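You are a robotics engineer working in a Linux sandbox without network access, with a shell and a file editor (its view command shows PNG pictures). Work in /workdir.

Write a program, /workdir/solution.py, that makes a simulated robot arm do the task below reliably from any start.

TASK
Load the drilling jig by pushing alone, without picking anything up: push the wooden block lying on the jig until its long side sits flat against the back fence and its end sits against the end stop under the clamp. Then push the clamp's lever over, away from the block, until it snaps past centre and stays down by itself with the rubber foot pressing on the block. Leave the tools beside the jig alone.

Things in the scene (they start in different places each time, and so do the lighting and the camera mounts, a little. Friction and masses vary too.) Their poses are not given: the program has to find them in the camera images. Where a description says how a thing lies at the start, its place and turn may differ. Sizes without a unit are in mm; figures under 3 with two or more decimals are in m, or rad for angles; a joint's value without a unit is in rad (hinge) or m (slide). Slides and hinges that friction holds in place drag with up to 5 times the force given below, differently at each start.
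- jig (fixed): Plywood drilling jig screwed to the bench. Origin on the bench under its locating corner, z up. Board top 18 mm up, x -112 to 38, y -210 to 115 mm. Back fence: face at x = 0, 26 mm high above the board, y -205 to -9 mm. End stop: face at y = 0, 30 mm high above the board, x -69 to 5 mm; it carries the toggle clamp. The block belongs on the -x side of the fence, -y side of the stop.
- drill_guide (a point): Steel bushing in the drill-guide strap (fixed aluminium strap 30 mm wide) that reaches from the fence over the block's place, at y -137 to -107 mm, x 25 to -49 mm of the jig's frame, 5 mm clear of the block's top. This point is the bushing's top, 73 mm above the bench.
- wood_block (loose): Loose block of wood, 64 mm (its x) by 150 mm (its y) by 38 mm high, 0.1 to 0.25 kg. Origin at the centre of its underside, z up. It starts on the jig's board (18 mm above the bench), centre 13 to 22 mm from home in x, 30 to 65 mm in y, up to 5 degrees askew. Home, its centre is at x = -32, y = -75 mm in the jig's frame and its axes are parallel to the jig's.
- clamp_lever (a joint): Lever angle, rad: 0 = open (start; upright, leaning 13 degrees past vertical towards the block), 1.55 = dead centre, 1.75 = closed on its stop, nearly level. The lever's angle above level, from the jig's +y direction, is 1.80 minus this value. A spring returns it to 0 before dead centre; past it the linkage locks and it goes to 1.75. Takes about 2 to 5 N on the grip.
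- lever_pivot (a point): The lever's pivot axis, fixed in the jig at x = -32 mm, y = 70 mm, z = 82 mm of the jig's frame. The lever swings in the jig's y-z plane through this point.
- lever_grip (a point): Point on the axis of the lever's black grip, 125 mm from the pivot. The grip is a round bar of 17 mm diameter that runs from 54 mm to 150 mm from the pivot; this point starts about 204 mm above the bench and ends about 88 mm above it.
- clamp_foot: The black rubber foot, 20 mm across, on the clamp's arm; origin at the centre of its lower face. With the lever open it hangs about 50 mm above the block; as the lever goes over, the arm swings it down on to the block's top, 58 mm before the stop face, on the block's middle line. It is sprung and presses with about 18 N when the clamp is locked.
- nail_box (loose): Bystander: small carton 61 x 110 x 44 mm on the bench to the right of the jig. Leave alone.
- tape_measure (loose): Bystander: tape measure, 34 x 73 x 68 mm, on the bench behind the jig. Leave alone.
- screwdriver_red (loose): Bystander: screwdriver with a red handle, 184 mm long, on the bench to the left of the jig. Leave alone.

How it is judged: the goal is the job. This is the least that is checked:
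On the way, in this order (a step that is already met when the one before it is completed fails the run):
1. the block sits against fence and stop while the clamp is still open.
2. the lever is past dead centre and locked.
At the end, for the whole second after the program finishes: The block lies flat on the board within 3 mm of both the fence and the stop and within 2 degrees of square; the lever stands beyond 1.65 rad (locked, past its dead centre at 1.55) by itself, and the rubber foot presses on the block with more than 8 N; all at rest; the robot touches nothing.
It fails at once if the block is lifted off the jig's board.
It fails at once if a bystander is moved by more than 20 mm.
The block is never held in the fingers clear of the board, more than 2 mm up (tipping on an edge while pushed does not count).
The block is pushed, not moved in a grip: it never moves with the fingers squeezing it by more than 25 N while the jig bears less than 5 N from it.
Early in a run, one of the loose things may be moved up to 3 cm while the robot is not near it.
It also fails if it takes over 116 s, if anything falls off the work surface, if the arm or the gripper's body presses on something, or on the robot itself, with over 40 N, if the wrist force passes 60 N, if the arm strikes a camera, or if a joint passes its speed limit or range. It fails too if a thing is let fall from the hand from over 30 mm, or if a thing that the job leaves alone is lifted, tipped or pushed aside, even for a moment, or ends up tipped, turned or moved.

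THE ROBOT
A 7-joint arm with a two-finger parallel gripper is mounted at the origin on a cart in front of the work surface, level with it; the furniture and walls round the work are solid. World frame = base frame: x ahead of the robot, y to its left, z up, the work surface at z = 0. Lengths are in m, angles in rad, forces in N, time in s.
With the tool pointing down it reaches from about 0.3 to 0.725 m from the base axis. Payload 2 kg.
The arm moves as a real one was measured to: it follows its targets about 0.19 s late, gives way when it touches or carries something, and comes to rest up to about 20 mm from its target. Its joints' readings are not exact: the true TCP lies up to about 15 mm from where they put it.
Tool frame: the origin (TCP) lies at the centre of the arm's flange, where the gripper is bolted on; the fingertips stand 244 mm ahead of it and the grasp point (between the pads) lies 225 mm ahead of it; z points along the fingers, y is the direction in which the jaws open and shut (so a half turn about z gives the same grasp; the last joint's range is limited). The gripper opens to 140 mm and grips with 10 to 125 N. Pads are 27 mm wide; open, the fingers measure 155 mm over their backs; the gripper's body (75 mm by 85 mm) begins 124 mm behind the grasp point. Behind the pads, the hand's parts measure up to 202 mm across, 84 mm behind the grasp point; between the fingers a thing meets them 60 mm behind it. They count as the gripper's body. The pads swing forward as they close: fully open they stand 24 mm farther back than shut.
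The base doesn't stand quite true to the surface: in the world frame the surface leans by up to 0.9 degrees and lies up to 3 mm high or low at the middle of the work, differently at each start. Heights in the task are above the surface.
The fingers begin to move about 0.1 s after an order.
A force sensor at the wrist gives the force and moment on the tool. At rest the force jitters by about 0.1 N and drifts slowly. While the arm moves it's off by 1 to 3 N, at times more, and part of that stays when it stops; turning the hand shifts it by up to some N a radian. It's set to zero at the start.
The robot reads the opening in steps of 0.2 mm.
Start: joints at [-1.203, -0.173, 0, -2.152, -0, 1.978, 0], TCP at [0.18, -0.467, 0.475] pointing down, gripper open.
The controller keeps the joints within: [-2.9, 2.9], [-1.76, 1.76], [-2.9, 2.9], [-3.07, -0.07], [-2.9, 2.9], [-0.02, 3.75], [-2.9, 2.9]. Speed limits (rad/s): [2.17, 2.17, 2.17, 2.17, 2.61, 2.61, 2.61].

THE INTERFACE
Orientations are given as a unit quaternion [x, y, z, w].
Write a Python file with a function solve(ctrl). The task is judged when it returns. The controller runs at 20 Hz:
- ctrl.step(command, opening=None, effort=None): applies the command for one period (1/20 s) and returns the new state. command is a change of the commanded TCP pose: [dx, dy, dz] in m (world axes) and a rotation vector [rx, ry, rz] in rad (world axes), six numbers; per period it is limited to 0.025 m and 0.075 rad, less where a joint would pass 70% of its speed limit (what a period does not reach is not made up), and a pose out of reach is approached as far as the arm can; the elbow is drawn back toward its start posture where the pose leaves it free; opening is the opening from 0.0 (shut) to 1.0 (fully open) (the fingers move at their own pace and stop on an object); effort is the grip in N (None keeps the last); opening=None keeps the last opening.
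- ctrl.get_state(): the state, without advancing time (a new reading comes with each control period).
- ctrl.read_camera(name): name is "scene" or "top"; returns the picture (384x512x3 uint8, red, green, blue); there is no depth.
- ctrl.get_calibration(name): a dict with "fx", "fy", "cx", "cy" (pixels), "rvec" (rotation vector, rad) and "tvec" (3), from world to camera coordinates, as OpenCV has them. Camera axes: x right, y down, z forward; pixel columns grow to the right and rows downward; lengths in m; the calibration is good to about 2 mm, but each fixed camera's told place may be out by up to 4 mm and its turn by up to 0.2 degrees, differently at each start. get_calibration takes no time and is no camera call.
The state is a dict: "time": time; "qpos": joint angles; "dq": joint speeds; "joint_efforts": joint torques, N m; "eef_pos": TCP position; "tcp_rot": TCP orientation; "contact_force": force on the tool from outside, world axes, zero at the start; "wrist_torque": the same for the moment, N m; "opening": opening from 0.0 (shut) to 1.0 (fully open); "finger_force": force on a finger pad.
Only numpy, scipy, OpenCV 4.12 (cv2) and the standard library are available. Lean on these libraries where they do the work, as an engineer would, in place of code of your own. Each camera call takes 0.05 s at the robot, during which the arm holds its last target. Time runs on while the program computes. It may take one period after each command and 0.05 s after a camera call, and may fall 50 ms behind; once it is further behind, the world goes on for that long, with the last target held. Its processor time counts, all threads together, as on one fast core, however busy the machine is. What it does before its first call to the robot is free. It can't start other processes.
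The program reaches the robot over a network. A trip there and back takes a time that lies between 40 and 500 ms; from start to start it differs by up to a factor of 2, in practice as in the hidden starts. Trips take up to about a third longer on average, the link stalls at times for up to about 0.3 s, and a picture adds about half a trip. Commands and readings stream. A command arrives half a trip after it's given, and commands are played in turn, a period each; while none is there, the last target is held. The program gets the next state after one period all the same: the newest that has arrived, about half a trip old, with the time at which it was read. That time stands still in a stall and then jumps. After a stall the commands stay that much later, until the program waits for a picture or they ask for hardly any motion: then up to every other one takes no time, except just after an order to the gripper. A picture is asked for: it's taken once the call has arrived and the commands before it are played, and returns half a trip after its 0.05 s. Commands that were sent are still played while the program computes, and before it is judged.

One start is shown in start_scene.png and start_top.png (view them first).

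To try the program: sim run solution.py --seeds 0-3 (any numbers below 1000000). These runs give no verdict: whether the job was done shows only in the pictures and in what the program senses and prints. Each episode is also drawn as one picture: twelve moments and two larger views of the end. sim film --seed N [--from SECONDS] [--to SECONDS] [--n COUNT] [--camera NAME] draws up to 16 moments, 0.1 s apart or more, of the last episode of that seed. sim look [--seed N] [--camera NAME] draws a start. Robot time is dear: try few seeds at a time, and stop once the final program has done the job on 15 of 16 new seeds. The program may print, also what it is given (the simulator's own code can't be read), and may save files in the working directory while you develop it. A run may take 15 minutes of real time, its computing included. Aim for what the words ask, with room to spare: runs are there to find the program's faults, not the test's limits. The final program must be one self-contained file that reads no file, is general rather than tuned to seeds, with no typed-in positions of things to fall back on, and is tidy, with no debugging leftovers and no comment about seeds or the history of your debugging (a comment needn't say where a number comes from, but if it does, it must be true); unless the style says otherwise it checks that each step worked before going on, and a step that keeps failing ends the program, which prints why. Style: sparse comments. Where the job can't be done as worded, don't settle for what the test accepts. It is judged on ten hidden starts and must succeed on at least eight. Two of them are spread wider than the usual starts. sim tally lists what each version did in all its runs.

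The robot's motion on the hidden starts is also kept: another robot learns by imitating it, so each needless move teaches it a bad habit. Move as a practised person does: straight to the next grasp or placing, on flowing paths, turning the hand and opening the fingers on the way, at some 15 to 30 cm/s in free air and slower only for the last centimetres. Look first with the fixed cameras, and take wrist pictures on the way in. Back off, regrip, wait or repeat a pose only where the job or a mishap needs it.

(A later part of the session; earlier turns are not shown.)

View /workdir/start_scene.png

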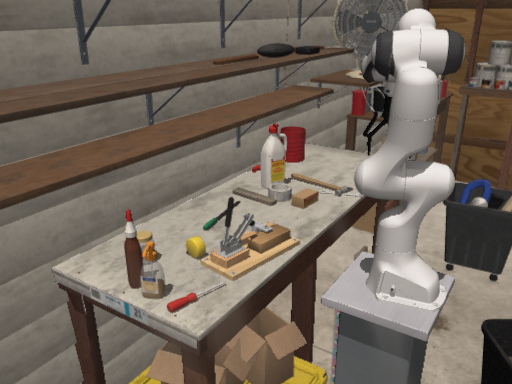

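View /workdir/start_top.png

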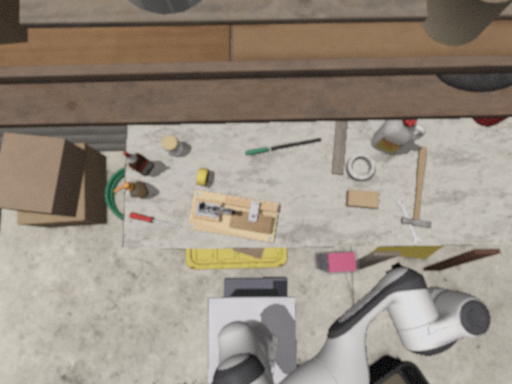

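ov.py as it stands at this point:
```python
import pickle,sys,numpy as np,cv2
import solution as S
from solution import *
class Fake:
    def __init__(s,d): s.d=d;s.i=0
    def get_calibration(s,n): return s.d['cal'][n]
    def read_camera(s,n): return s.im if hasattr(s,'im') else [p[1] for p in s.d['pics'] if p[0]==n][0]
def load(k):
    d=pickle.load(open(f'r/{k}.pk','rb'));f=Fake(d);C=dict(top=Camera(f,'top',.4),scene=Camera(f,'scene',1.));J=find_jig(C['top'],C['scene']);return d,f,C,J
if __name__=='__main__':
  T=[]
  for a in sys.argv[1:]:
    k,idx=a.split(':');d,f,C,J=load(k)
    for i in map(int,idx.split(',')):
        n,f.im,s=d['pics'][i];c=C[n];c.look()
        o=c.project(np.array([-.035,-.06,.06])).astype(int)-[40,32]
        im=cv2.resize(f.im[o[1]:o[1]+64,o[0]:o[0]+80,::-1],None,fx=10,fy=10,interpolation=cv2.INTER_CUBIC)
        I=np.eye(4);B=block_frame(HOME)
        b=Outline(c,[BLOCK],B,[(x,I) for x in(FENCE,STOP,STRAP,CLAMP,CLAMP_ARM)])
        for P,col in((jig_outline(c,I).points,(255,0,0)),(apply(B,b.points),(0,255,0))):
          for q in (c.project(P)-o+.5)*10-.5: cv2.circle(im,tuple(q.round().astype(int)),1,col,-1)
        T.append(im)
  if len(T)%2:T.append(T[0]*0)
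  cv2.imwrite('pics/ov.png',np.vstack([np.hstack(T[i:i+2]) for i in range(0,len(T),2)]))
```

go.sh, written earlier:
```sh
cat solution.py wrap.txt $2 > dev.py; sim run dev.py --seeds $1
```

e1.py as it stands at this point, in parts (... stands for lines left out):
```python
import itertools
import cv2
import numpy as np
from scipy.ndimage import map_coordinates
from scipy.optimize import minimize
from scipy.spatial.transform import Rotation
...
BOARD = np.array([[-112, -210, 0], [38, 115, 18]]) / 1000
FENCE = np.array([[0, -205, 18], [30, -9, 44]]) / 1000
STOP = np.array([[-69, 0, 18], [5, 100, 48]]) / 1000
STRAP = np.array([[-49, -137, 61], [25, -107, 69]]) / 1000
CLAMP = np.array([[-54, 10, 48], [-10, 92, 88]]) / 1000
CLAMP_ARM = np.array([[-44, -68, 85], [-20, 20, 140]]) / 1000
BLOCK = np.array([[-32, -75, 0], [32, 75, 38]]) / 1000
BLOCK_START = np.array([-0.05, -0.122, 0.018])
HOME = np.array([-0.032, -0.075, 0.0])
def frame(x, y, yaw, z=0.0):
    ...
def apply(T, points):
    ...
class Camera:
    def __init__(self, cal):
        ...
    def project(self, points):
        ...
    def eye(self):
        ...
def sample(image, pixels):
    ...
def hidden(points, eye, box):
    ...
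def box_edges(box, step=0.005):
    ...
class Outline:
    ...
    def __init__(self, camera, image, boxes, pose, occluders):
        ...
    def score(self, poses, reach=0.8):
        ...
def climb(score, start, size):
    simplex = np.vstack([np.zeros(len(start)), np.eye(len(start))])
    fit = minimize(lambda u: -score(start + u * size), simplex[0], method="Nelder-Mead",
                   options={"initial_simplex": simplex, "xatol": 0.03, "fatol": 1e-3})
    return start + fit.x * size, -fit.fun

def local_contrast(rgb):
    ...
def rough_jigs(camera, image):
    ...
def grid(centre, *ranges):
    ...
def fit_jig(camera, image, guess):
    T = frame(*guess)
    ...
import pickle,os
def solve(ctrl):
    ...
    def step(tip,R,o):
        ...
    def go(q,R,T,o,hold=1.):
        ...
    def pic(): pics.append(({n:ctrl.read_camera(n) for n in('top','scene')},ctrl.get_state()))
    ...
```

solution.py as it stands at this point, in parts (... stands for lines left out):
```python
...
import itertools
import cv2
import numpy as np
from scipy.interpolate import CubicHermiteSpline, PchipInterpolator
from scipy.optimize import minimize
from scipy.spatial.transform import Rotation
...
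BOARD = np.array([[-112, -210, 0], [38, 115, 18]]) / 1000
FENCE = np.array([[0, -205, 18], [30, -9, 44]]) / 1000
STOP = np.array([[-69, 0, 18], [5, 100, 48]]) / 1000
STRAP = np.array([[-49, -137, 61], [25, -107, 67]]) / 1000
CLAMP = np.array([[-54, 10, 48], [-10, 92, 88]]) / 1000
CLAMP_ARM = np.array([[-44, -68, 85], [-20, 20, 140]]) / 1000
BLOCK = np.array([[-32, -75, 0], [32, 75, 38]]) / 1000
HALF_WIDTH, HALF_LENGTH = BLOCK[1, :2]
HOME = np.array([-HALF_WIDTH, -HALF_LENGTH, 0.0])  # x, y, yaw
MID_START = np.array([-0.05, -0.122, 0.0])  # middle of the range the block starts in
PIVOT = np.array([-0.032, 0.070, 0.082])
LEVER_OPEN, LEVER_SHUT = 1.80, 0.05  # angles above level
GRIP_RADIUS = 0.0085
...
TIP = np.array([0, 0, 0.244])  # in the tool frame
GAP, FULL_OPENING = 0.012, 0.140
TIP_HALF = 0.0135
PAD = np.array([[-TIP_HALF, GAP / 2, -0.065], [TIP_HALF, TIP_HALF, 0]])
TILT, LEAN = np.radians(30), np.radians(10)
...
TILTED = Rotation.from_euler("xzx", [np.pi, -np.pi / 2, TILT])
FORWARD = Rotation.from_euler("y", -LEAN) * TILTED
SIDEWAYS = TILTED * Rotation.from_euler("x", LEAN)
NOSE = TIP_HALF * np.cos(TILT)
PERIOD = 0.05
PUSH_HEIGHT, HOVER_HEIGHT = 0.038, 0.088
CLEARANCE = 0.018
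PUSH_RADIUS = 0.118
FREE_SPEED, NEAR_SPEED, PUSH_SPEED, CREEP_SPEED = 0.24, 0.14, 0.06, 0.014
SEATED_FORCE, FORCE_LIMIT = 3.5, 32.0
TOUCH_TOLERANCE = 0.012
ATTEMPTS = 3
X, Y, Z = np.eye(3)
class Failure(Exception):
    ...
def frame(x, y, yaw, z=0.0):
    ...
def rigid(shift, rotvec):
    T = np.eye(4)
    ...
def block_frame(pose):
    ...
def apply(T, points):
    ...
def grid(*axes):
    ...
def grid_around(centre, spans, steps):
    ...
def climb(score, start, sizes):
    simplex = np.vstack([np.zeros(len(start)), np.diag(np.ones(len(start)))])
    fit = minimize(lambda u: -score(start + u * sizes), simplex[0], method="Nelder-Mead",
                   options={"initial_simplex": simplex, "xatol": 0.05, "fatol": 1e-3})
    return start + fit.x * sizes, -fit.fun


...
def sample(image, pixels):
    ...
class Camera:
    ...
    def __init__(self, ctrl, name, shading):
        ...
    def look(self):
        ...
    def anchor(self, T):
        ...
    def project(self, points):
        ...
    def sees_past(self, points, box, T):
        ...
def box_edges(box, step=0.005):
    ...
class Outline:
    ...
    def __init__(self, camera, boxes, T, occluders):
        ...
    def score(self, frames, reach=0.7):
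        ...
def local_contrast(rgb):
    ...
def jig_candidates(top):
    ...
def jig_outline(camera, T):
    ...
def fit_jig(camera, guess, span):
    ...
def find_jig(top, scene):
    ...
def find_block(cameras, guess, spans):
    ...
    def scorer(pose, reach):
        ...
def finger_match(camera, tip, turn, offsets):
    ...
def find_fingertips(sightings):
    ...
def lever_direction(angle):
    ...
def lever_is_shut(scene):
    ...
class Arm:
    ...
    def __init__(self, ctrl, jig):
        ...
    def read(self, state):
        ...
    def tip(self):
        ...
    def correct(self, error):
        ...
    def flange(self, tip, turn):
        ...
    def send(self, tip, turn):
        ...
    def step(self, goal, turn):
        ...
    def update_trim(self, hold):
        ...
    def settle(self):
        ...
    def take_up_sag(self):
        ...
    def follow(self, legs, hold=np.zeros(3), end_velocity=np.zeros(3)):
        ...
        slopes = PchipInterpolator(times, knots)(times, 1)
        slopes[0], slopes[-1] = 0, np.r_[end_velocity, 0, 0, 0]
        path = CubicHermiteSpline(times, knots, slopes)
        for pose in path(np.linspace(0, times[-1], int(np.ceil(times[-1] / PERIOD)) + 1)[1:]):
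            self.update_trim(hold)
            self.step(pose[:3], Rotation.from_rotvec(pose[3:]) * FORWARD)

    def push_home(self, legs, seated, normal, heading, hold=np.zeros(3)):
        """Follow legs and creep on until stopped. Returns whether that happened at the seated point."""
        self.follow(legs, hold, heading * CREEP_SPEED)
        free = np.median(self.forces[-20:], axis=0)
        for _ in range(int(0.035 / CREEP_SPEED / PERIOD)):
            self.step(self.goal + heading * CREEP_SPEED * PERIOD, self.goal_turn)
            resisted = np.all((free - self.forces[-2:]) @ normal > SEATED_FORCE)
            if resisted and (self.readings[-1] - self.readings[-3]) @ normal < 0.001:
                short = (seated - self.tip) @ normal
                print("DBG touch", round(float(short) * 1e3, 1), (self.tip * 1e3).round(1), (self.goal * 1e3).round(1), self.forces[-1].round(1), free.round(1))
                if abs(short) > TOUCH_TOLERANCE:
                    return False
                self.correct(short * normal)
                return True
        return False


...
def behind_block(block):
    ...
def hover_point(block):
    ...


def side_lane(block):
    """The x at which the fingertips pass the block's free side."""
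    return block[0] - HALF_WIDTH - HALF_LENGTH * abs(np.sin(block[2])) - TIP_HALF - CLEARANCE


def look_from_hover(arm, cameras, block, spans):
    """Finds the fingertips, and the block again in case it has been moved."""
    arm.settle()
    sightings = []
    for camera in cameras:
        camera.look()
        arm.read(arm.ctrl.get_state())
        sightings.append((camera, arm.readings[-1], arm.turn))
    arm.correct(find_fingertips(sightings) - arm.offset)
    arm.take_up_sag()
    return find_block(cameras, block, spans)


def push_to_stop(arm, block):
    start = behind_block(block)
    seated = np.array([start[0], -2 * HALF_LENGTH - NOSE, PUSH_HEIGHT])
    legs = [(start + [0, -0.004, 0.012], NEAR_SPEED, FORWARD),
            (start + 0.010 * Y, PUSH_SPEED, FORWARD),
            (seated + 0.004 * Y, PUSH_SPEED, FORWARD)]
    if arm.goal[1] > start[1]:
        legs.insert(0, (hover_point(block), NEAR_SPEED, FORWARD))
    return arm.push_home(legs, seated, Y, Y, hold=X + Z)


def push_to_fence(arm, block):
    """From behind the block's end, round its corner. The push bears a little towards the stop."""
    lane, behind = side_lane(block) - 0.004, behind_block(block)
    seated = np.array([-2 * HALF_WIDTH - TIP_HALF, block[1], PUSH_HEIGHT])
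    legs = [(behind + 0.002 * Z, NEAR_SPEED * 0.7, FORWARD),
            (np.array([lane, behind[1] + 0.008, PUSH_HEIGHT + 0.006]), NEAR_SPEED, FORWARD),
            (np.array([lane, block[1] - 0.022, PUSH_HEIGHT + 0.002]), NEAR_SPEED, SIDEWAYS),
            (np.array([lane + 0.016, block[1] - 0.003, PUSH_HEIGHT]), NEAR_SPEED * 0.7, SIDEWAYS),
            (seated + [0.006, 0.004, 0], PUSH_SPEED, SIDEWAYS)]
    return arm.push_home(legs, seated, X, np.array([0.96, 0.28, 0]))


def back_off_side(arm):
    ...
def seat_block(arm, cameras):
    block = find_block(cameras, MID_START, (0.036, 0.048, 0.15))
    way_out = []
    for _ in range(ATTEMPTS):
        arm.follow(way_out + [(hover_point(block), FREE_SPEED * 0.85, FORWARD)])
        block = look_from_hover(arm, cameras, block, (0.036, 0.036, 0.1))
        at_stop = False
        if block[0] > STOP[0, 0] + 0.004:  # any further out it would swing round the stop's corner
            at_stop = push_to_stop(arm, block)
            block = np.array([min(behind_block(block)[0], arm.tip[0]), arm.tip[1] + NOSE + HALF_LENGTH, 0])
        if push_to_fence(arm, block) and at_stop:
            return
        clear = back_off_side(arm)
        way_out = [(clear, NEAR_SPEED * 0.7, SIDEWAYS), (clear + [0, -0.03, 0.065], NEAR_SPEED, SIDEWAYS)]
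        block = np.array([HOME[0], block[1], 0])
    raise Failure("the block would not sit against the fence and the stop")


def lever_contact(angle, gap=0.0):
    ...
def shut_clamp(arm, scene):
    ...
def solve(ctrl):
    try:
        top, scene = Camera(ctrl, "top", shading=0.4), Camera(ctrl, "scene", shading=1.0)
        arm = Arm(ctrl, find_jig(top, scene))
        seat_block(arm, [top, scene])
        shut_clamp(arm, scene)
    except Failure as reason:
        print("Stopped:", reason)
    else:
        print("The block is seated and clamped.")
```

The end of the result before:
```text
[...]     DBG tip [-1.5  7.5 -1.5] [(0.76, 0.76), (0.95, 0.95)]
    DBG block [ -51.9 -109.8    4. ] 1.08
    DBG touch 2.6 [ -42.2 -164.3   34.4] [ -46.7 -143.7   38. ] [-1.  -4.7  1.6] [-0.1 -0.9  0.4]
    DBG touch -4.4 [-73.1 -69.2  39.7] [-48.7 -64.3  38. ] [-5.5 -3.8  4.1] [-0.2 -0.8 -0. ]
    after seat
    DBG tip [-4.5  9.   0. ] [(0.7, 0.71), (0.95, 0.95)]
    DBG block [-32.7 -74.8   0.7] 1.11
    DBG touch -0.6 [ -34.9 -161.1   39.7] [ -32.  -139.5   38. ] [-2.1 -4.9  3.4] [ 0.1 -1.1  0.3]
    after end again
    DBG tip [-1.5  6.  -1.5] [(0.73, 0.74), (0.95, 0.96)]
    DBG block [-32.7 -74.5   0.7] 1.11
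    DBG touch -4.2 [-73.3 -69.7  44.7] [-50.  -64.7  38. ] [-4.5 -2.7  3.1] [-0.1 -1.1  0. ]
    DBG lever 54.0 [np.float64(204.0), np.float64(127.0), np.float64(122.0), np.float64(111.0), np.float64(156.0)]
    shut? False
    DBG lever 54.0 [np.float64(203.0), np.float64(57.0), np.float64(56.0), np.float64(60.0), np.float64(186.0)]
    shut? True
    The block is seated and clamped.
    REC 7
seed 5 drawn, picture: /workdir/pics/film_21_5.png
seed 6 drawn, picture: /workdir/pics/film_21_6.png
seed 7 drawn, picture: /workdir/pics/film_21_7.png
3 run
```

```bash
cd /workdir; python - <<'E'
import re
s=open('solution.py').read()
s=re.sub(r'\n *print\("DBG[^\n]*','',s)
s=s.replace("""        if block[0] > STOP[0, 0] + 0.004:  # any further out it would swing round the stop's corner
            at_stop = push_to_stop(arm, block)
""","""        if in_line_with_stop(block):
            at_stop = push_to_stop(arm, block)
""")
s=s.replace('''def look_from_hover''','''def in_line_with_stop(block):
    """Any further out, a block pushed from behind would swing round the stop's corner."""
    return min(block[0], behind_block(block)[0]) > STOP[0, 0] - 0.003


def look_from_hover''')
s=s.replace("""                if abs(short) > TOUCH_TOLERANCE:
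""","""                print(f"Block stopped {short * 1000:+.1f} mm from where the {name} should stop it.")
                if abs(short) > TOUCH_TOLERANCE:
""").replace("def push_home(self, legs,","def push_home(self, name, legs,").replace("arm.push_home(legs, seated, Y",'arm.push_home("end stop", legs, seated, Y').replace("arm.push_home(legs, seated, X",'arm.push_home("fence", legs, seated, X')
s=s.replace("np.diag(np.ones(len(start)))","np.eye(len(start))").replace('print("Stopped:", reason)','print("Giving up:", reason)')
open('solution.py','w').write(s)
E
cat > far.txt <<'E'

_n=[0]
def in_line_with_stop(b):
    _n[0]+=1;print(b);return _n[0]>1
E
sh go.sh 8 far.txt; sed -n '195,500p' solution.py; awk 'length>120' solution.py
```

```text
seed 8: ran (23.32 s, 0.42 s of it while the program computed)
  peaks (forces smoothed over 0.04 s; joint_speed as a share of its limit): {'wrist_N': 11.25, 'joint_speed': 0.43}
  printed:
    [-0.04683901 -0.1248795  -0.01279376]
    Block stopped -0.8 mm from where the fence should stop it.
    [-0.03273106 -0.12051853  0.00928959]
    Block stopped +4.9 mm from where the end stop should stop it.
    Block stopped +0.7 mm from where the fence should stop it.
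    The block is seated and clamped.
    REC 8
seed 8 drawn, picture: /workdir/pics/film_22_8.png
1 run
    tries = grid_around(guess, (span, span, 0.04), (0.004, 0.004, 0.02))
    pose = tries[outline.score([frame(*p) for p in tries], 1.2).argmax()]
    return climb(lambda p: outline.score(frame(*p))[0], pose, np.array([0.002, 0.002, 0.015]))


def find_jig(top, scene):
    """The jig's frame in the world. Anchors each camera to the jig, which cancels its mounting error."""
    for guess in jig_candidates(top)[:6]:
        from_top, _ = fit_jig(top, guess, 0.012)
        from_scene, quality = fit_jig(scene, from_top, 0.024)
        if quality > 1.1:
            break
    else:
        raise Failure("the jig was not found")
    top.anchor(frame(*from_top))
    scene.anchor(frame(*from_scene))
    outline, lean = jig_outline(scene, np.eye(4)), np.zeros(6)
    sizes = np.repeat([0.004, 0.01], 3)
    for _ in range(2):
        lean, _ = climb(lambda p: outline.score(rigid(p[:3], p[3:]))[0] - 0.002 * np.sum((p / sizes)[2:5] ** 2),
                        lean, sizes)
    scene.anchor(rigid(lean[:3], lean[3:]))
    return frame(*from_top)


def find_block(cameras, guess, spans):
    """The block's (x, y, yaw) within spans of guess."""
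    fixed = [(box, np.eye(4)) for box in (FENCE, STOP, STRAP, CLAMP, CLAMP_ARM)]

    def scorer(pose, reach):
        outlines = [Outline(camera, [BLOCK], block_frame(pose), fixed) for camera in cameras]
        return lambda frames: np.mean([o.score(frames, reach) for o in outlines], 0)

    tries = grid_around(guess, spans, (0.004, 0.004, 0.05))
    pose = tries[scorer(guess, 1.2)(np.array([block_frame(p) for p in tries])).argmax()]
    score = scorer(pose, 0.7)
    pose, quality = climb(lambda p: score(block_frame(p))[0], pose, np.array([0.002, 0.002, 0.02]))
    if quality < 0.6:
        raise Failure("the block was not found")
    return pose


def finger_match(camera, tip, turn, offsets):
    """How well the dark fingers fit the picture for each offset of the fingertips."""
    zoom, half, window = 4, 22, 8
    centre = camera.project(tip)
    now, before = (cv2.getRectSubPix(image, (2 * half + 1,) * 2, tuple(centre)).max(2).astype(np.float32)
                   for image in (camera.image, camera.first_image))
    dark = np.clip((before - now) / np.maximum(before - now.min(), 25), 0, 1) ** 3
    size = (2 * window + 1) * zoom
    shape = np.zeros((size, size), np.float32)
    corners = np.array(list(itertools.product(*PAD.T)))
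    for side in (1, -1):
        px = (camera.project(tip + turn.apply(corners * [1, side, 1])) - centre) * zoom + (size - 1) / 2
        cv2.fillConvexPoly(shape, cv2.convexHull(np.round(px).astype(np.int32)), 1)
    match = cv2.matchTemplate(cv2.resize(dark, None, fx=zoom, fy=zoom),
                              cv2.GaussianBlur(shape, (0, 0), 0.6 * zoom), cv2.TM_CCOEFF_NORMED)
    return sample(match, (camera.project(tip + offsets) - centre + half - window) * zoom)


def find_fingertips(sightings):
    """Where the fingertips are seen to be, less where the joints put them."""
    span = np.arange(-16, 17) * 0.0015
    offsets = grid(span, span, span).reshape(len(span), -1, 3)
    matches = [finger_match(camera, tip, turn, offsets) for camera, tip, turn in sightings]
    clear = [m for m in matches if m.max() > 0.62]
    if not clear:
        raise Failure("the fingertips were not seen")
    best = (sum(clear) - 0.015 * np.sum((offsets / 0.01) ** 2, -1)).argmax()
    return offsets.reshape(-1, 3)[best]


def lever_direction(angle):
    return np.array([0, np.cos(angle), np.sin(angle)])


def lever_is_shut(scene):
    """Whether the grip shows as a black bar where the locked lever holds it."""
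    radii = np.linspace(0.065, 0.115, 15)[None, :, None]
    was, bar = (scene.project(PIVOT + radii * lever_direction(a)) for a in (LEVER_OPEN, LEVER_SHUT))
    across = (bar[0, -1] - bar[0, 0])[::-1] * [1, -1]
    across /= np.linalg.norm(across)
    black = np.median(sample(scene.first_image, was).max(2))
    shade = [np.median(sample(scene.image, bar + k * across).max(2)) for k in (-7, -1.5, 0, 1.5, 7)]
    middle = min(shade[1:-1])
    return middle < black + 30 and middle < min(shade[0], shade[-1]) - 12


# ---------------------------------------------------------------- moving

class Arm:
    """Steers the point midway between the fingertips."""

    def __init__(self, ctrl, jig):
        self.ctrl, self.jig = ctrl, jig
        self.jig_turn = Rotation.from_matrix(jig[:3, :3])
        self.offset = np.zeros(3)  # true fingertips less their reading
        self.trim = np.zeros(3)  # added to the goal against sag and joint friction
        self.readings, self.forces = [], []
        self.read(ctrl.get_state())
        self.goal, self.goal_turn = self.tip, self.turn
        self.sent = [self.tip] * 20
        self.command = self.flange(self.tip, self.turn)

    def read(self, state):
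        turn = Rotation.from_quat(state["tcp_rot"])
        self.turn = self.jig_turn.inv() * turn
        self.readings.append(apply(np.linalg.inv(self.jig), state["eef_pos"] + turn.apply(TIP)))
        self.forces.append(self.jig_turn.inv().apply(state["contact_force"]))

    @property
    def tip(self):
        return self.readings[-1] + self.offset

    def correct(self, error):
        """Shift the belief of where the fingertips are, without moving them."""
        self.offset, self.goal = self.offset + error, self.goal + error

    def flange(self, tip, turn):
        turn = self.jig_turn * turn
        return apply(self.jig, tip) - turn.apply(TIP), turn

    def send(self, tip, turn):
        self.sent.append(tip)
        (old_place, old_turn), self.command = self.command, self.flange(tip, turn)
        change = np.r_[self.command[0] - old_place, (self.command[1] * old_turn.inv()).as_rotvec()]
        self.read(self.ctrl.step(change, GAP / FULL_OPENING))

    def step(self, goal, turn):
        self.goal, self.goal_turn = goal, turn
        self.send(goal + self.trim - self.offset, turn)
        if np.linalg.norm(self.forces[-1]) > FORCE_LIMIT:
            for tip in self.sent[:-21:-1]:
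                self.send(tip, turn)
            raise Failure("the hand ran into something")

    def update_trim(self, hold):
        """Learn the trim on the held axes once they have been steady for longer than the link's delay."""
        recent = np.array(self.sent[-20:-6])
        learn = hold * (np.ptp(recent, axis=0) < 0.005)
        forget = (1 - hold) * (X + Y)
        self.trim += 0.12 * (learn * (recent.mean(0) - self.readings[-1] - self.trim) - forget * self.trim)
        self.trim = np.clip(self.trim, -0.015, 0.015)

    def settle(self):
        for _ in range(6):
            self.step(self.goal, self.goal_turn)

    def take_up_sag(self):
        sag = (self.goal - self.tip) * Z
        self.goal, self.trim = self.goal - sag, self.trim + sag

    def follow(self, legs, hold=np.zeros(3), end_velocity=np.zeros(3)):
        """One smooth motion through legs of (point, mean speed, posture)."""
        knots = np.array([np.r_[p, (turn * FORWARD.inv()).as_rotvec()]
                          for p, _, turn in [(self.goal, 0, self.goal_turn)] + legs])
        moves = np.diff(knots, axis=0)
        spans = np.maximum(np.linalg.norm(moves[:, :3], axis=1) / [leg[1] for leg in legs],
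                           np.linalg.norm(moves[:, 3:], axis=1) / 0.7)
        times = np.r_[0, np.cumsum(np.maximum(spans, PERIOD))]
        slopes = PchipInterpolator(times, knots)(times, 1)
        slopes[0], slopes[-1] = 0, np.r_[end_velocity, 0, 0, 0]
        path = CubicHermiteSpline(times, knots, slopes)
        for pose in path(np.linspace(0, times[-1], int(np.ceil(times[-1] / PERIOD)) + 1)[1:]):
            self.update_trim(hold)
            self.step(pose[:3], Rotation.from_rotvec(pose[3:]) * FORWARD)

    def push_home(self, name, legs, seated, normal, heading, hold=np.zeros(3)):
        """Follow legs and creep on until stopped. Returns whether that happened at the seated point."""
        self.follow(legs, hold, heading * CREEP_SPEED)
        free = np.median(self.forces[-20:], axis=0)
        for _ in range(int(0.035 / CREEP_SPEED / PERIOD)):
            self.step(self.goal + heading * CREEP_SPEED * PERIOD, self.goal_turn)
            resisted = np.all((free - self.forces[-2:]) @ normal > SEATED_FORCE)
            if resisted and (self.readings[-1] - self.readings[-3]) @ normal < 0.001:
                short = (seated - self.tip) @ normal
                print(f"Block stopped {short * 1000:+.1f} mm from where the {name} should stop it.")
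                if abs(short) > TOUCH_TOLERANCE:
                    return False
                self.correct(short * normal)
                return True
        return False


# ---------------------------------------------------------------- the job

def behind_block(block):
    """Where the fingertips stand just short of the middle of the block's free end."""
    x, y, _ = apply(block_frame(block), -HALF_LENGTH * Y)
    return np.array([x, y - NOSE - CLEARANCE, PUSH_HEIGHT])


def hover_point(block):
    return behind_block(block) + [0, -0.012, HOVER_HEIGHT - PUSH_HEIGHT]


def side_lane(block):
    """The x at which the fingertips pass the block's free side."""
    return block[0] - HALF_WIDTH - HALF_LENGTH * abs(np.sin(block[2])) - TIP_HALF - CLEARANCE


def in_line_with_stop(block):
    """Any further out, a block pushed from behind would swing round the stop's corner."""
    return min(block[0], behind_block(block)[0]) > STOP[0, 0] - 0.003


def look_from_hover(arm, cameras, block, spans):
    """Finds the fingertips, and the block again in case it has been moved."""
    arm.settle()
    sightings = []
    for camera in cameras:
        camera.look()
        arm.read(arm.ctrl.get_state())
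        sightings.append((camera, arm.readings[-1], arm.turn))
    arm.correct(find_fingertips(sightings) - arm.offset)
    arm.take_up_sag()
    return find_block(cameras, block, spans)


def push_to_stop(arm, block):
    start = behind_block(block)
    seated = np.array([start[0], -2 * HALF_LENGTH - NOSE, PUSH_HEIGHT])
    legs = [(start + [0, -0.004, 0.012], NEAR_SPEED, FORWARD),
            (start + 0.010 * Y, PUSH_SPEED, FORWARD),
            (seated + 0.004 * Y, PUSH_SPEED, FORWARD)]
    if arm.goal[1] > start[1]:
        legs.insert(0, (hover_point(block), NEAR_SPEED, FORWARD))
    return arm.push_home("end stop", legs, seated, Y, Y, hold=X + Z)


def push_to_fence(arm, block):
    """From behind the block's end, round its corner. The push bears a little towards the stop."""
    lane, behind = side_lane(block) - 0.004, behind_block(block)
    seated = np.array([-2 * HALF_WIDTH - TIP_HALF, block[1], PUSH_HEIGHT])
    legs = [(behind + 0.002 * Z, NEAR_SPEED * 0.7, FORWARD),
            (np.array([lane, behind[1] + 0.008, PUSH_HEIGHT + 0.006]), NEAR_SPEED, FORWARD),
            (np.array([lane, block[1] - 0.022, PUSH_HEIGHT + 0.002]), NEAR_SPEED, SIDEWAYS),
            (np.array([lane + 0.016, block[1] - 0.003, PUSH_HEIGHT]), NEAR_SPEED * 0.7, SIDEWAYS),
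            (seated + [0.006, 0.004, 0], PUSH_SPEED, SIDEWAYS)]
    return arm.push_home("fence", legs, seated, X, np.array([0.96, 0.28, 0]))


def back_off_side(arm):
    return np.array([min(side_lane(HOME), arm.tip[0] - CLEARANCE), arm.goal[1], PUSH_HEIGHT + 0.002])


def seat_block(arm, cameras):
    block = find_block(cameras, MID_START, (0.036, 0.048, 0.15))
    way_out = []
    for _ in range(ATTEMPTS):
        arm.follow(way_out + [(hover_point(block), FREE_SPEED * 0.85, FORWARD)])
        block = look_from_hover(arm, cameras, block, (0.036, 0.036, 0.1))
        at_stop = False
        if in_line_with_stop(block):
            at_stop = push_to_stop(arm, block)
            block = np.array([min(behind_block(block)[0], arm.tip[0]), arm.tip[1] + NOSE + HALF_LENGTH, 0])
        if push_to_fence(arm, block) and at_stop:
            return
        clear = back_off_side(arm)
        way_out = [(clear, NEAR_SPEED * 0.7, SIDEWAYS), (clear + [0, -0.03, 0.065], NEAR_SPEED, SIDEWAYS)]
        block = np.array([HOME[0], block[1], 0])
    raise Failure("the block would not sit against the fence and the stop")


def lever_contact(angle, gap=0.0):
    """Where the fingertips are when they bear on the grip of the lever at this angle above level."""
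    depth = GRIP_RADIUS + TIP_HALF * abs(np.sin(angle - TILT)) + gap
    return PIVOT + PUSH_RADIUS * lever_direction(angle) + depth * lever_direction(angle + np.pi / 2)


def shut_clamp(arm, scene):
    clear = back_off_side(arm)
    way_in = [(clear, NEAR_SPEED * 0.7, SIDEWAYS), (clear + [0, 0.008, 0.09], FREE_SPEED * 0.8, FORWARD)]
    ready = lever_contact(LEVER_OPEN, 0.04) - 0.004 * Z
    speeds = [0.10, 0.10] + [NEAR_SPEED] * 5 + [0.10, 0.04]
    for attempt in range(ATTEMPTS):
        angles = np.linspace(LEVER_OPEN, LEVER_SHUT - 0.05 * (attempt + 1), len(speeds))
        sweep = [(lever_contact(angle), speed, FORWARD) for angle, speed in zip(angles, speeds)]
        arm.follow(way_in + [(ready, FREE_SPEED * 0.7, FORWARD)] + sweep, X)
        arm.follow([(arm.goal + [0, -0.02, 0.12], FREE_SPEED * 0.7, FORWARD)])
        scene.look()
        if lever_is_shut(scene):
            return
        way_in = [(ready + [-0.06, y, 0.01], FREE_SPEED * 0.8, FORWARD) for y in (0.11, 0.0)]
    raise Failure("the lever would not lock")


def solve(ctrl):
    try:
        top, scene = Camera(ctrl, "top", shading=0.4), Camera(ctrl, "scene", shading=1.0)
        arm = Arm(ctrl, find_jig(top, scene))
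        seat_block(arm, [top, scene])
        shut_clamp(arm, scene)
    except Failure as reason:
        print("Giving up:", reason)
    else:
        print("The block is seated and clamped.")
```

```bash
cd /workdir; cat > q.py <<'E'
from ov import *
for k in range(10):
    g=pickle.load(open(f'd/g{k}.pk','rb'));d=dict(cal={n:g[n][1] for n in('top','scene')},pics=[(n,g[n][0]) for n in('top','scene')])
    f=Fake(d);t,s=Camera(f,'top',.4),Camera(f,'scene',1.);c=jig_candidates(t)
    a=fit_jig(t,c[0],.012)[0];b,q=fit_jig(s,a,.024)
    bad=[fit_jig(s,a+e,.024)[1] for e in([.05,0,0],[-.05,0,0],[0,.05,0],[0,-.05,0],[0,0,.2],[0,0,-.2])]
    print(k,round(q,2),np.round(bad,2))
E
python q.py
```

```text
0 1.34 [0.89 1.34 1.01 1.06 1.33 1.33]
1 1.45 [1.   0.73 1.05 1.07 1.39 1.48]
2 1.31 [0.9  1.3  1.14 1.03 0.94 1.3 ]
3 1.59 [1.1  1.19 1.24 1.19 1.55 1.57]
4 1.49 [1.05 1.49 1.1  1.23 1.48 1.47]
5 1.41 [1.04 0.92 1.11 1.1  1.38 1.39]
6 1.68 [1.68 1.68 1.3  1.34 1.68 1.68]
7 1.59 [1.18 0.98 1.18 1.25 1.58 1.09]
8 1.43 [1.44 1.04 1.1  1.07 1.36 1.44]
9 1.58 [1.15 1.13 1.16 1.2  1.24 1.2 ]
```

```bash
cd /workdir; python - <<'E'
s=open('solution.py').read()
a=s.index("    for guess in jig_candidates(top)[:6]");b=s.index("    top.anchor(")
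s=s[:a]+'''    fits = []
    for guess in jig_candidates(top)[:3]:
        from_top, top_quality = fit_jig(top, guess, 0.012)
        from_scene, scene_quality = fit_jig(scene, from_top, 0.024)
        fits.append((top_quality + scene_quality, from_top, from_scene))
    quality, from_top, from_scene = max(fits, key=lambda fit: fit[0])
    if quality < 1.6:
        raise Failure("the jig was not found")
'''+s[b:]
open('solution.py','w').write(s)
E
cat > q.py <<'E'
from ov import *
for k in range(10):
    g=pickle.load(open(f'd/g{k}.pk','rb'));d=dict(cal={n:g[n][1] for n in('top','scene')},pics=[(n,g[n][0]) for n in('top','scene')])
    f=Fake(d);t,s=Camera(f,'top',.4),Camera(f,'scene',1.);c=jig_candidates(t)
    print(k,[round(float(q+fit_jig(s,a,.024)[1]),2) for a,q in (fit_jig(t,x,.012) for x in c[:3])],find_jig(t,s)[:2,3].round(3))
E
python q.py; sim run solution.py --seeds 100-107
```

```text
0 [2.06, 2.06, 2.06] [ 0.51  -0.015]
1 [2.23, 2.23, 2.23] [ 0.532 -0.016]
2 [2.06, 2.06, 2.06] [0.527 0.039]
3 [2.29, 2.29, 2.29] [0.476 0.074]
4 [2.16, 2.16, 2.16] [0.567 0.132]
5 [2.06, 2.06, 2.06] [ 0.515 -0.048]
6 [2.34, 2.33, 2.34] [ 0.546 -0.007]
7 [2.32, 2.3, 2.32] [0.557 0.075]
8 [2.06, 2.06, 2.06] [ 0.484 -0.028]
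9 [2.28, 2.28, 2.28] [ 0.471 -0.039]
seed 100: ran (18.8 s, 0.48 s of it while the program computed)
  peaks (forces smoothed over 0.04 s; joint_speed as a share of its limit): {'wrist_N': 12.21, 'joint_speed': 0.36}
  printed:
    Block stopped +0.7 mm from where the end stop should stop it.
    Block stopped -3.1 mm from where the fence should stop it.
    The block is seated and clamped.
seed 101: ran (18.35 s, 0.43 s of it while the program computed)
  peaks (forces smoothed over 0.04 s; joint_speed as a share of its limit): {'wrist_N': 9.64, 'joint_speed': 0.27}
  printed:
    Block stopped +3.4 mm from where the end stop should stop it.
    Block stopped -4.3 mm from where the fence should stop it.
    The block is seated and clamped.
seed 102: ran (19.47 s, 0.47 s of it while the program computed)
  peaks (forces smoothed over 0.04 s; joint_speed as a share of its limit): {'wrist_N': 10.47, 'joint_speed': 0.28}
  printed:
    Block stopped +0.3 mm from where the end stop should stop it.
    Block stopped -4.7 mm from where the fence should stop it.
    The block is seated and clamped.
seed 103: ran (17.55 s, 0.43 s of it while the program computed)
  peaks (forces smoothed over 0.04 s; joint_speed as a share of its limit): {'wrist_N': 10.22, 'joint_speed': 0.3}
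  printed:
    Block stopped +5.0 mm from where the end stop should stop it.
    Block stopped -1.1 mm from where the fence should stop it.
    The block is seated and clamped.
seed 104: ran (18.65 s, 0.48 s of it while the program computed)
  peaks (forces smoothed over 0.04 s; joint_speed as a share of its limit): {'wrist_N': 12.45, 'joint_speed': 0.31}
  printed:
    Block stopped +2.6 mm from where the end stop should stop it.
    Block stopped -4.2 mm from where the fence should stop it.
    The block is seated and clamped.
seed 105: ran (17.59 s, 0.45 s of it while the program computed)
  peaks (forces smoothed over 0.04 s; joint_speed as a share of its limit): {'wrist_N': 8.11, 'joint_speed': 0.25}
  printed:
    Block stopped +5.4 mm from where the end stop should stop it.
    Block stopped -3.2 mm from where the fence should stop it.
    The block is seated and clamped.
seed 106: ran (17.38 s, 0.43 s of it while the program computed)
  peaks (forces smoothed over 0.04 s; joint_speed as a share of its limit): {'wrist_N': 8.91, 'joint_speed': 0.28}
  printed:
    Block stopped +0.2 mm from where the end stop should stop it.
    Block stopped -3.2 mm from where the fence should stop it.
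    The block is seated and clamped.
seed 107: ran (17.87 s, 0.47 s of it while the program computed)
  peaks (forces smoothed over 0.04 s; joint_speed as a share of its limit): {'wrist_N': 8.44, 'joint_speed': 0.25}
  printed:
    Block stopped +0.8 mm from where the end stop should stop it.
    Block stopped -3.0 mm from where the fence should stop it.
    The block is seated and clamped.
seed 100 drawn, picture: /workdir/pics/film_30_100.png
seed 101 drawn, picture: /workdir/pics/film_30_101.png
seed 102 drawn, picture: /workdir/pics/film_30_102.png
seed 103 drawn, picture: /workdir/pics/film_30_103.png
seed 104 drawn, picture: /workdir/pics/film_30_104.png
seed 105 drawn, picture: /workdir/pics/film_30_105.png
seed 106 drawn, picture: /workdir/pics/film_30_106.png
seed 107 drawn, picture: /workdir/pics/film_30_107.png
8 run
```

```bash
cd /workdir; sim run solution.py --seeds 108-115 | grep -v drawn; cat > ends.py <<'E'
import cv2,glob,numpy as np
for n,rng in enumerate((range(100,108),range(108,116))):
  T=[]
  for k in rng:
    im=cv2.imread(glob.glob(f'pics/film_*_{k}.png')[0])
    a=np.hstack([im[820:1000,150:420],im[870:1050,740:1010]]);a=cv2.resize(a,None,fx=1.8,fy=1.8,interpolation=cv2.INTER_CUBIC);cv2.putText(a,str(k),(5,25),0,.8,(0,0,255),2);T.append(a)
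  cv2.imwrite(f'pics/ends{n}.png',np.vstack([np.hstack(T[i:i+2]) for i in range(0,8,2)]))
E
python ends.py
```

View /workdir/pics/ends0.png

View /workdir/pics/ends1.png

```text
seed 108: ran (18.89 s, 0.47 s of it while the program computed)
  peaks (forces smoothed over 0.04 s; joint_speed as a share of its limit): {'wrist_N': 11.54, 'joint_speed': 0.29}
  printed:
    Block stopped +2.8 mm from where the end stop should stop it.
    Block stopped -4.0 mm from where the fence should stop it.
    The block is seated and clamped.
seed 109: ran (19.78 s, 0.45 s of it while the program computed)
  peaks (forces smoothed over 0.04 s; joint_speed as a share of its limit): {'wrist_N': 12.06, 'joint_speed': 0.27}
  printed:
    Block stopped +0.6 mm from where the end stop should stop it.
    Block stopped -3.1 mm from where the fence should stop it.
    The block is seated and clamped.
seed 110: ran (29.43 s, 0.46 s of it while the program computed)
  peaks (forces smoothed over 0.04 s; joint_speed as a share of its limit): {'wrist_N': 30.65, 'joint_speed': 0.51}
  printed:
    Block stopped +19.4 mm from where the fence should stop it.
    Block stopped +5.0 mm from where the end stop should stop it.
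    Block stopped -14.3 mm from where the fence should stop it.
    Block stopped +6.1 mm from where the end stop should stop it.
    Block stopped -6.7 mm from where the fence should stop it.
    The block is seated and clamped.
seed 111: ran (17.72 s, 0.45 s of it while the program computed)
  peaks (forces smoothed over 0.04 s; joint_speed as a share of its limit): {'wrist_N': 8.96, 'joint_speed': 0.26}
  printed:
    Block stopped +1.0 mm from where the end stop should stop it.
    Block stopped -3.4 mm from where the fence should stop it.
    The block is seated and clamped.
seed 112: ran (29.95 s, 0.47 s of it while the program computed)
  peaks (forces smoothed over 0.04 s; joint_speed as a share of its limit): {'wrist_N': 17.34, 'joint_speed': 0.31}
  printed:
    Block stopped +4.5 mm from where the end stop should stop it.
    Block stopped -4.4 mm from where the fence should stop it.
    Giving up: the lever would not lock
seed 113: ran (18.47 s, 0.46 s of it while the program computed)
  peaks (forces smoothed over 0.04 s; joint_speed as a share of its limit): {'wrist_N': 11.34, 'joint_speed': 0.25}
  printed:
    Block stopped +3.3 mm from where the end stop should stop it.
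    Block stopped -1.9 mm from where the fence should stop it.
    The block is seated and clamped.
seed 114: ran (18.3 s, 0.45 s of it while the program computed)
  peaks (forces smoothed over 0.04 s; joint_speed as a share of its limit): {'wrist_N': 12.41, 'joint_speed': 0.23}
  printed:
    Block stopped +4.0 mm from where the end stop should stop it.
    Block stopped -1.7 mm from where the fence should stop it.
    The block is seated and clamped.
seed 115: ran (19.57 s, 0.46 s of it while the program computed)
  peaks (forces smoothed over 0.04 s; joint_speed as a share of its limit): {'wrist_N': 10.27, 'joint_speed': 0.26}
  printed:
    Block stopped +2.7 mm from where the end stop should stop it.
    Block stopped -4.0 mm from where the fence should stop it.
    The block is seated and clamped.
8 run
```

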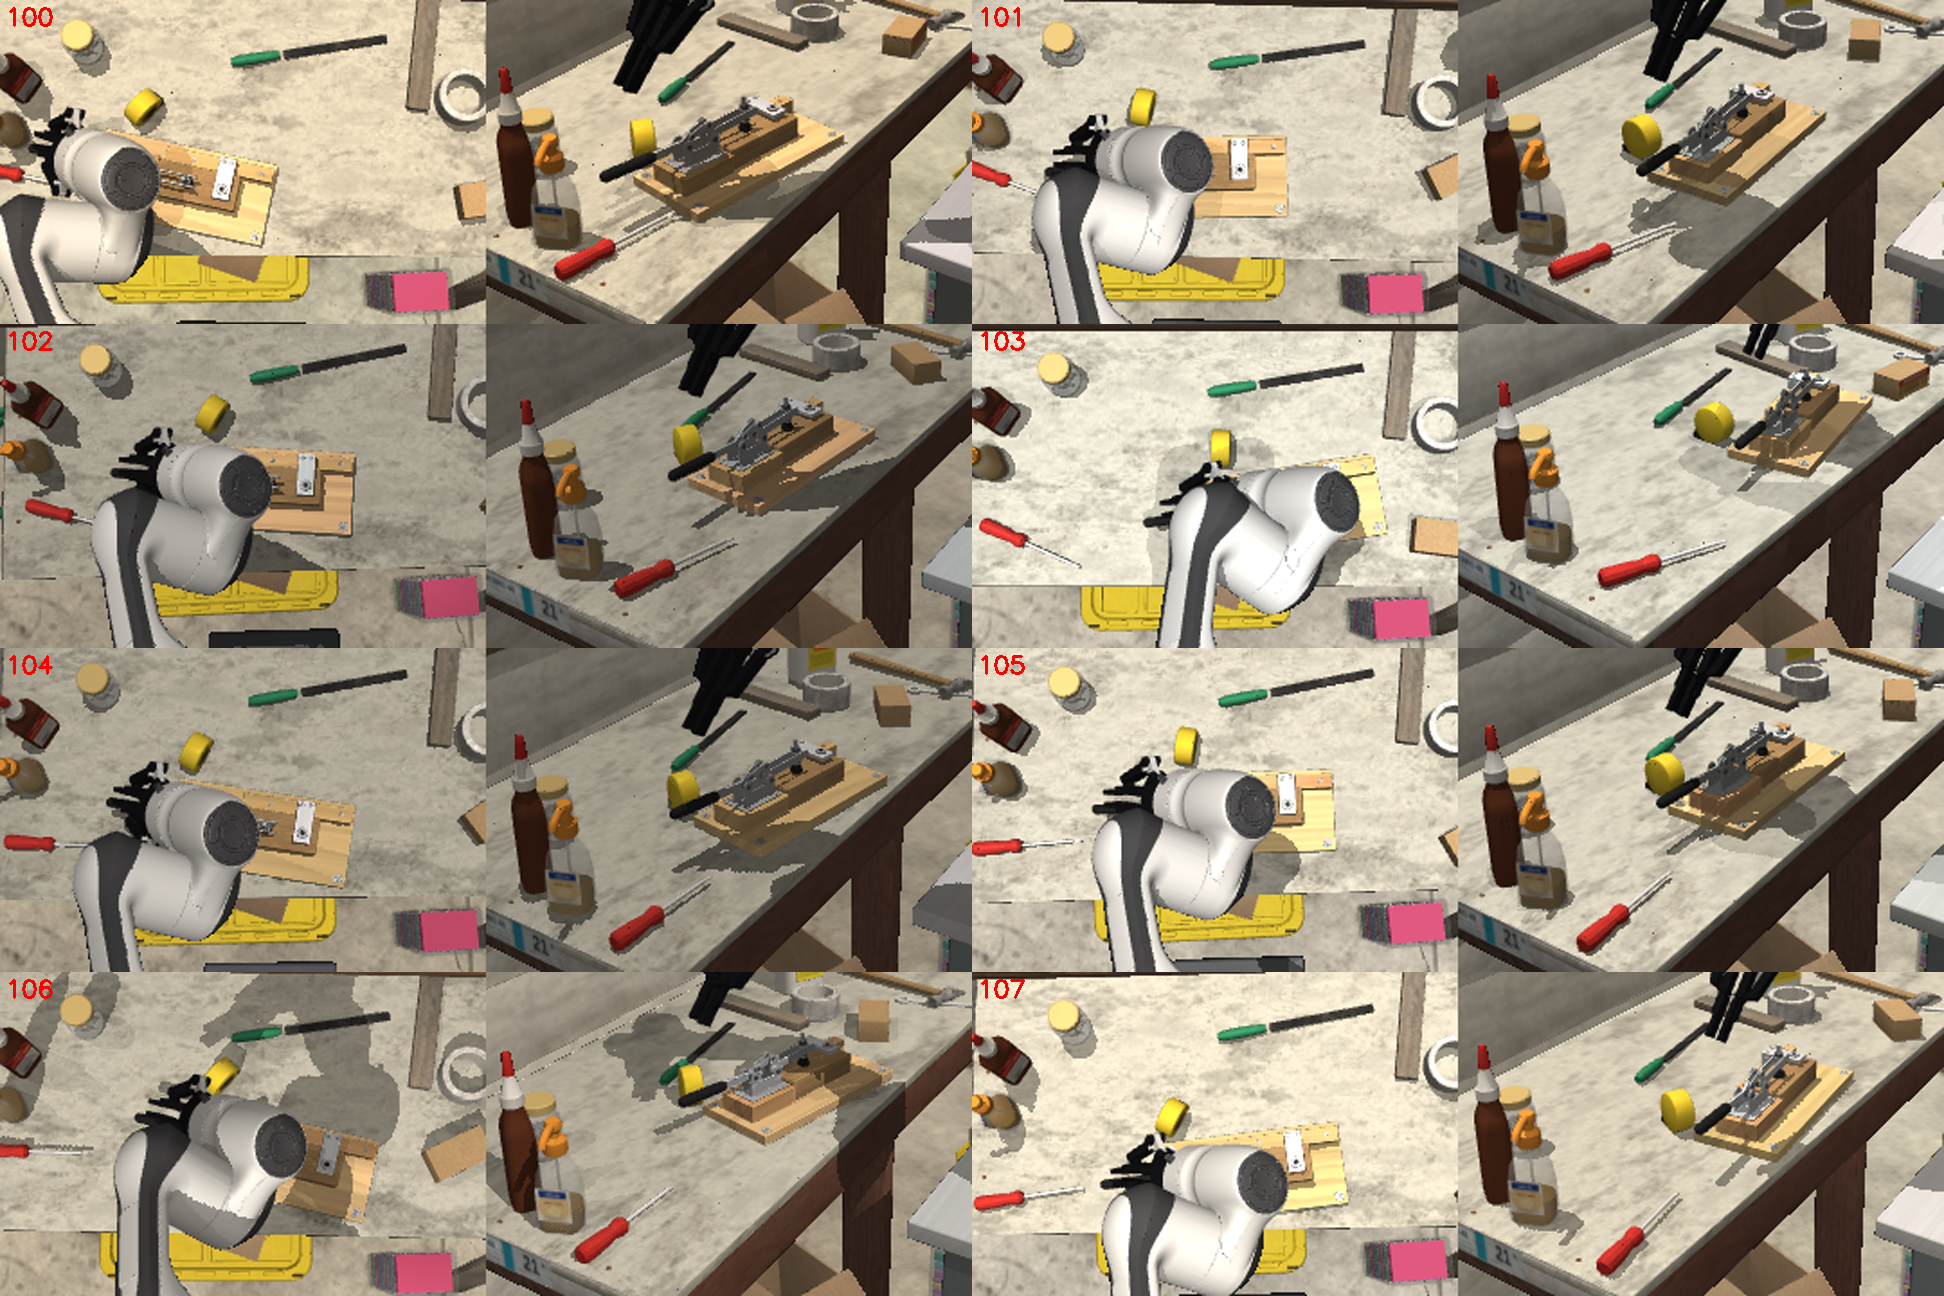

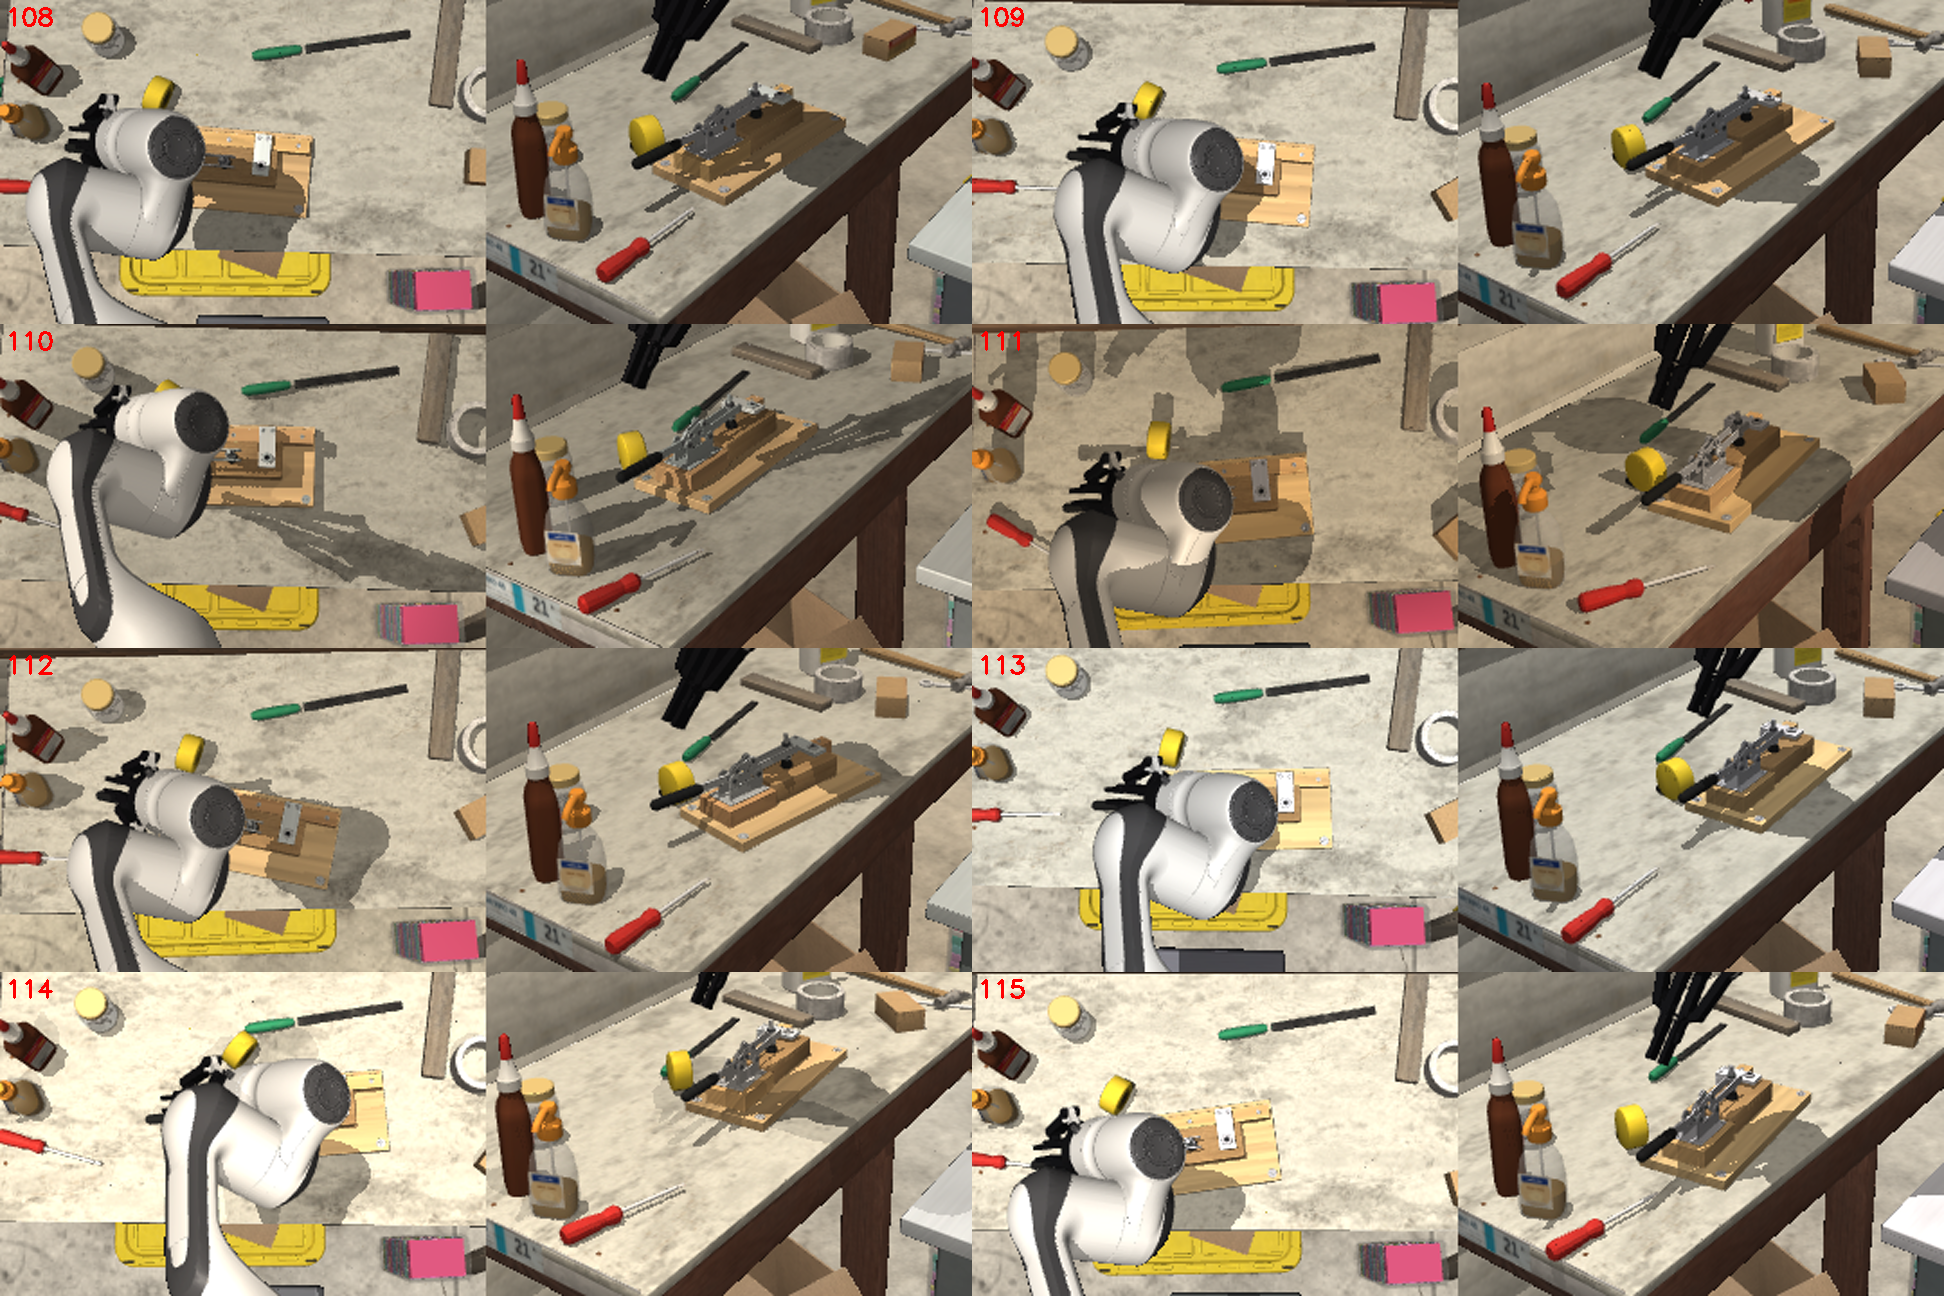

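```bash
cd /workdir; cat > pr.txt <<'E'

def _w(n):
    f=globals()[n]
    def g(*a):
        r=f(*a);print(n,np.round(np.array(r,float)*1e3,1));return r
    globals()[n]=g
for _k in('find_block','find_fingertips'):_w(_k)
E
sh go.sh 110 pr.txt;  sh go.sh 112 pr.txt; ls r
```

```text
seed 110: ran (17.57 s, 0.47 s of it while the program computed)
  peaks (forces smoothed over 0.04 s; joint_speed as a share of its limit): {'wrist_N': 13.37, 'joint_speed': 0.25}
  printed:
    find_block [ -52.5 -107.8   61.9]
    find_fingertips [-10.5   7.5   0. ]
    find_block [ -52.5 -107.9   59.8]
    Block stopped +0.6 mm from where the end stop should stop it.
    Block stopped -2.3 mm from where the fence should stop it.
    The block is seated and clamped.
    REC 9
seed 110 drawn, picture: /workdir/pics/film_39_110.png
1 run
seed 112: ran (29.95 s, 0.51 s of it while the program computed)
  peaks (forces smoothed over 0.04 s; joint_speed as a share of its limit): {'wrist_N': 17.38, 'joint_speed': 0.31}
  printed:
    find_block [ -53.  -123.7  -27.3]
    find_fingertips [-3.  6.  0.]
    find_block [ -53.  -123.6  -28.4]
    Block stopped +4.6 mm from where the end stop should stop it.
    Block stopped -4.5 mm from where the fence should stop it.
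    Giving up: the lever would not lock
    REC 10
seed 112 drawn, picture: /workdir/pics/film_40_112.png
1 run
0.pk
1.pk
10.pk
2.pk
3.pk
4.pk
5.pk
6.pk
7.pk
8.pk
9.pk
```

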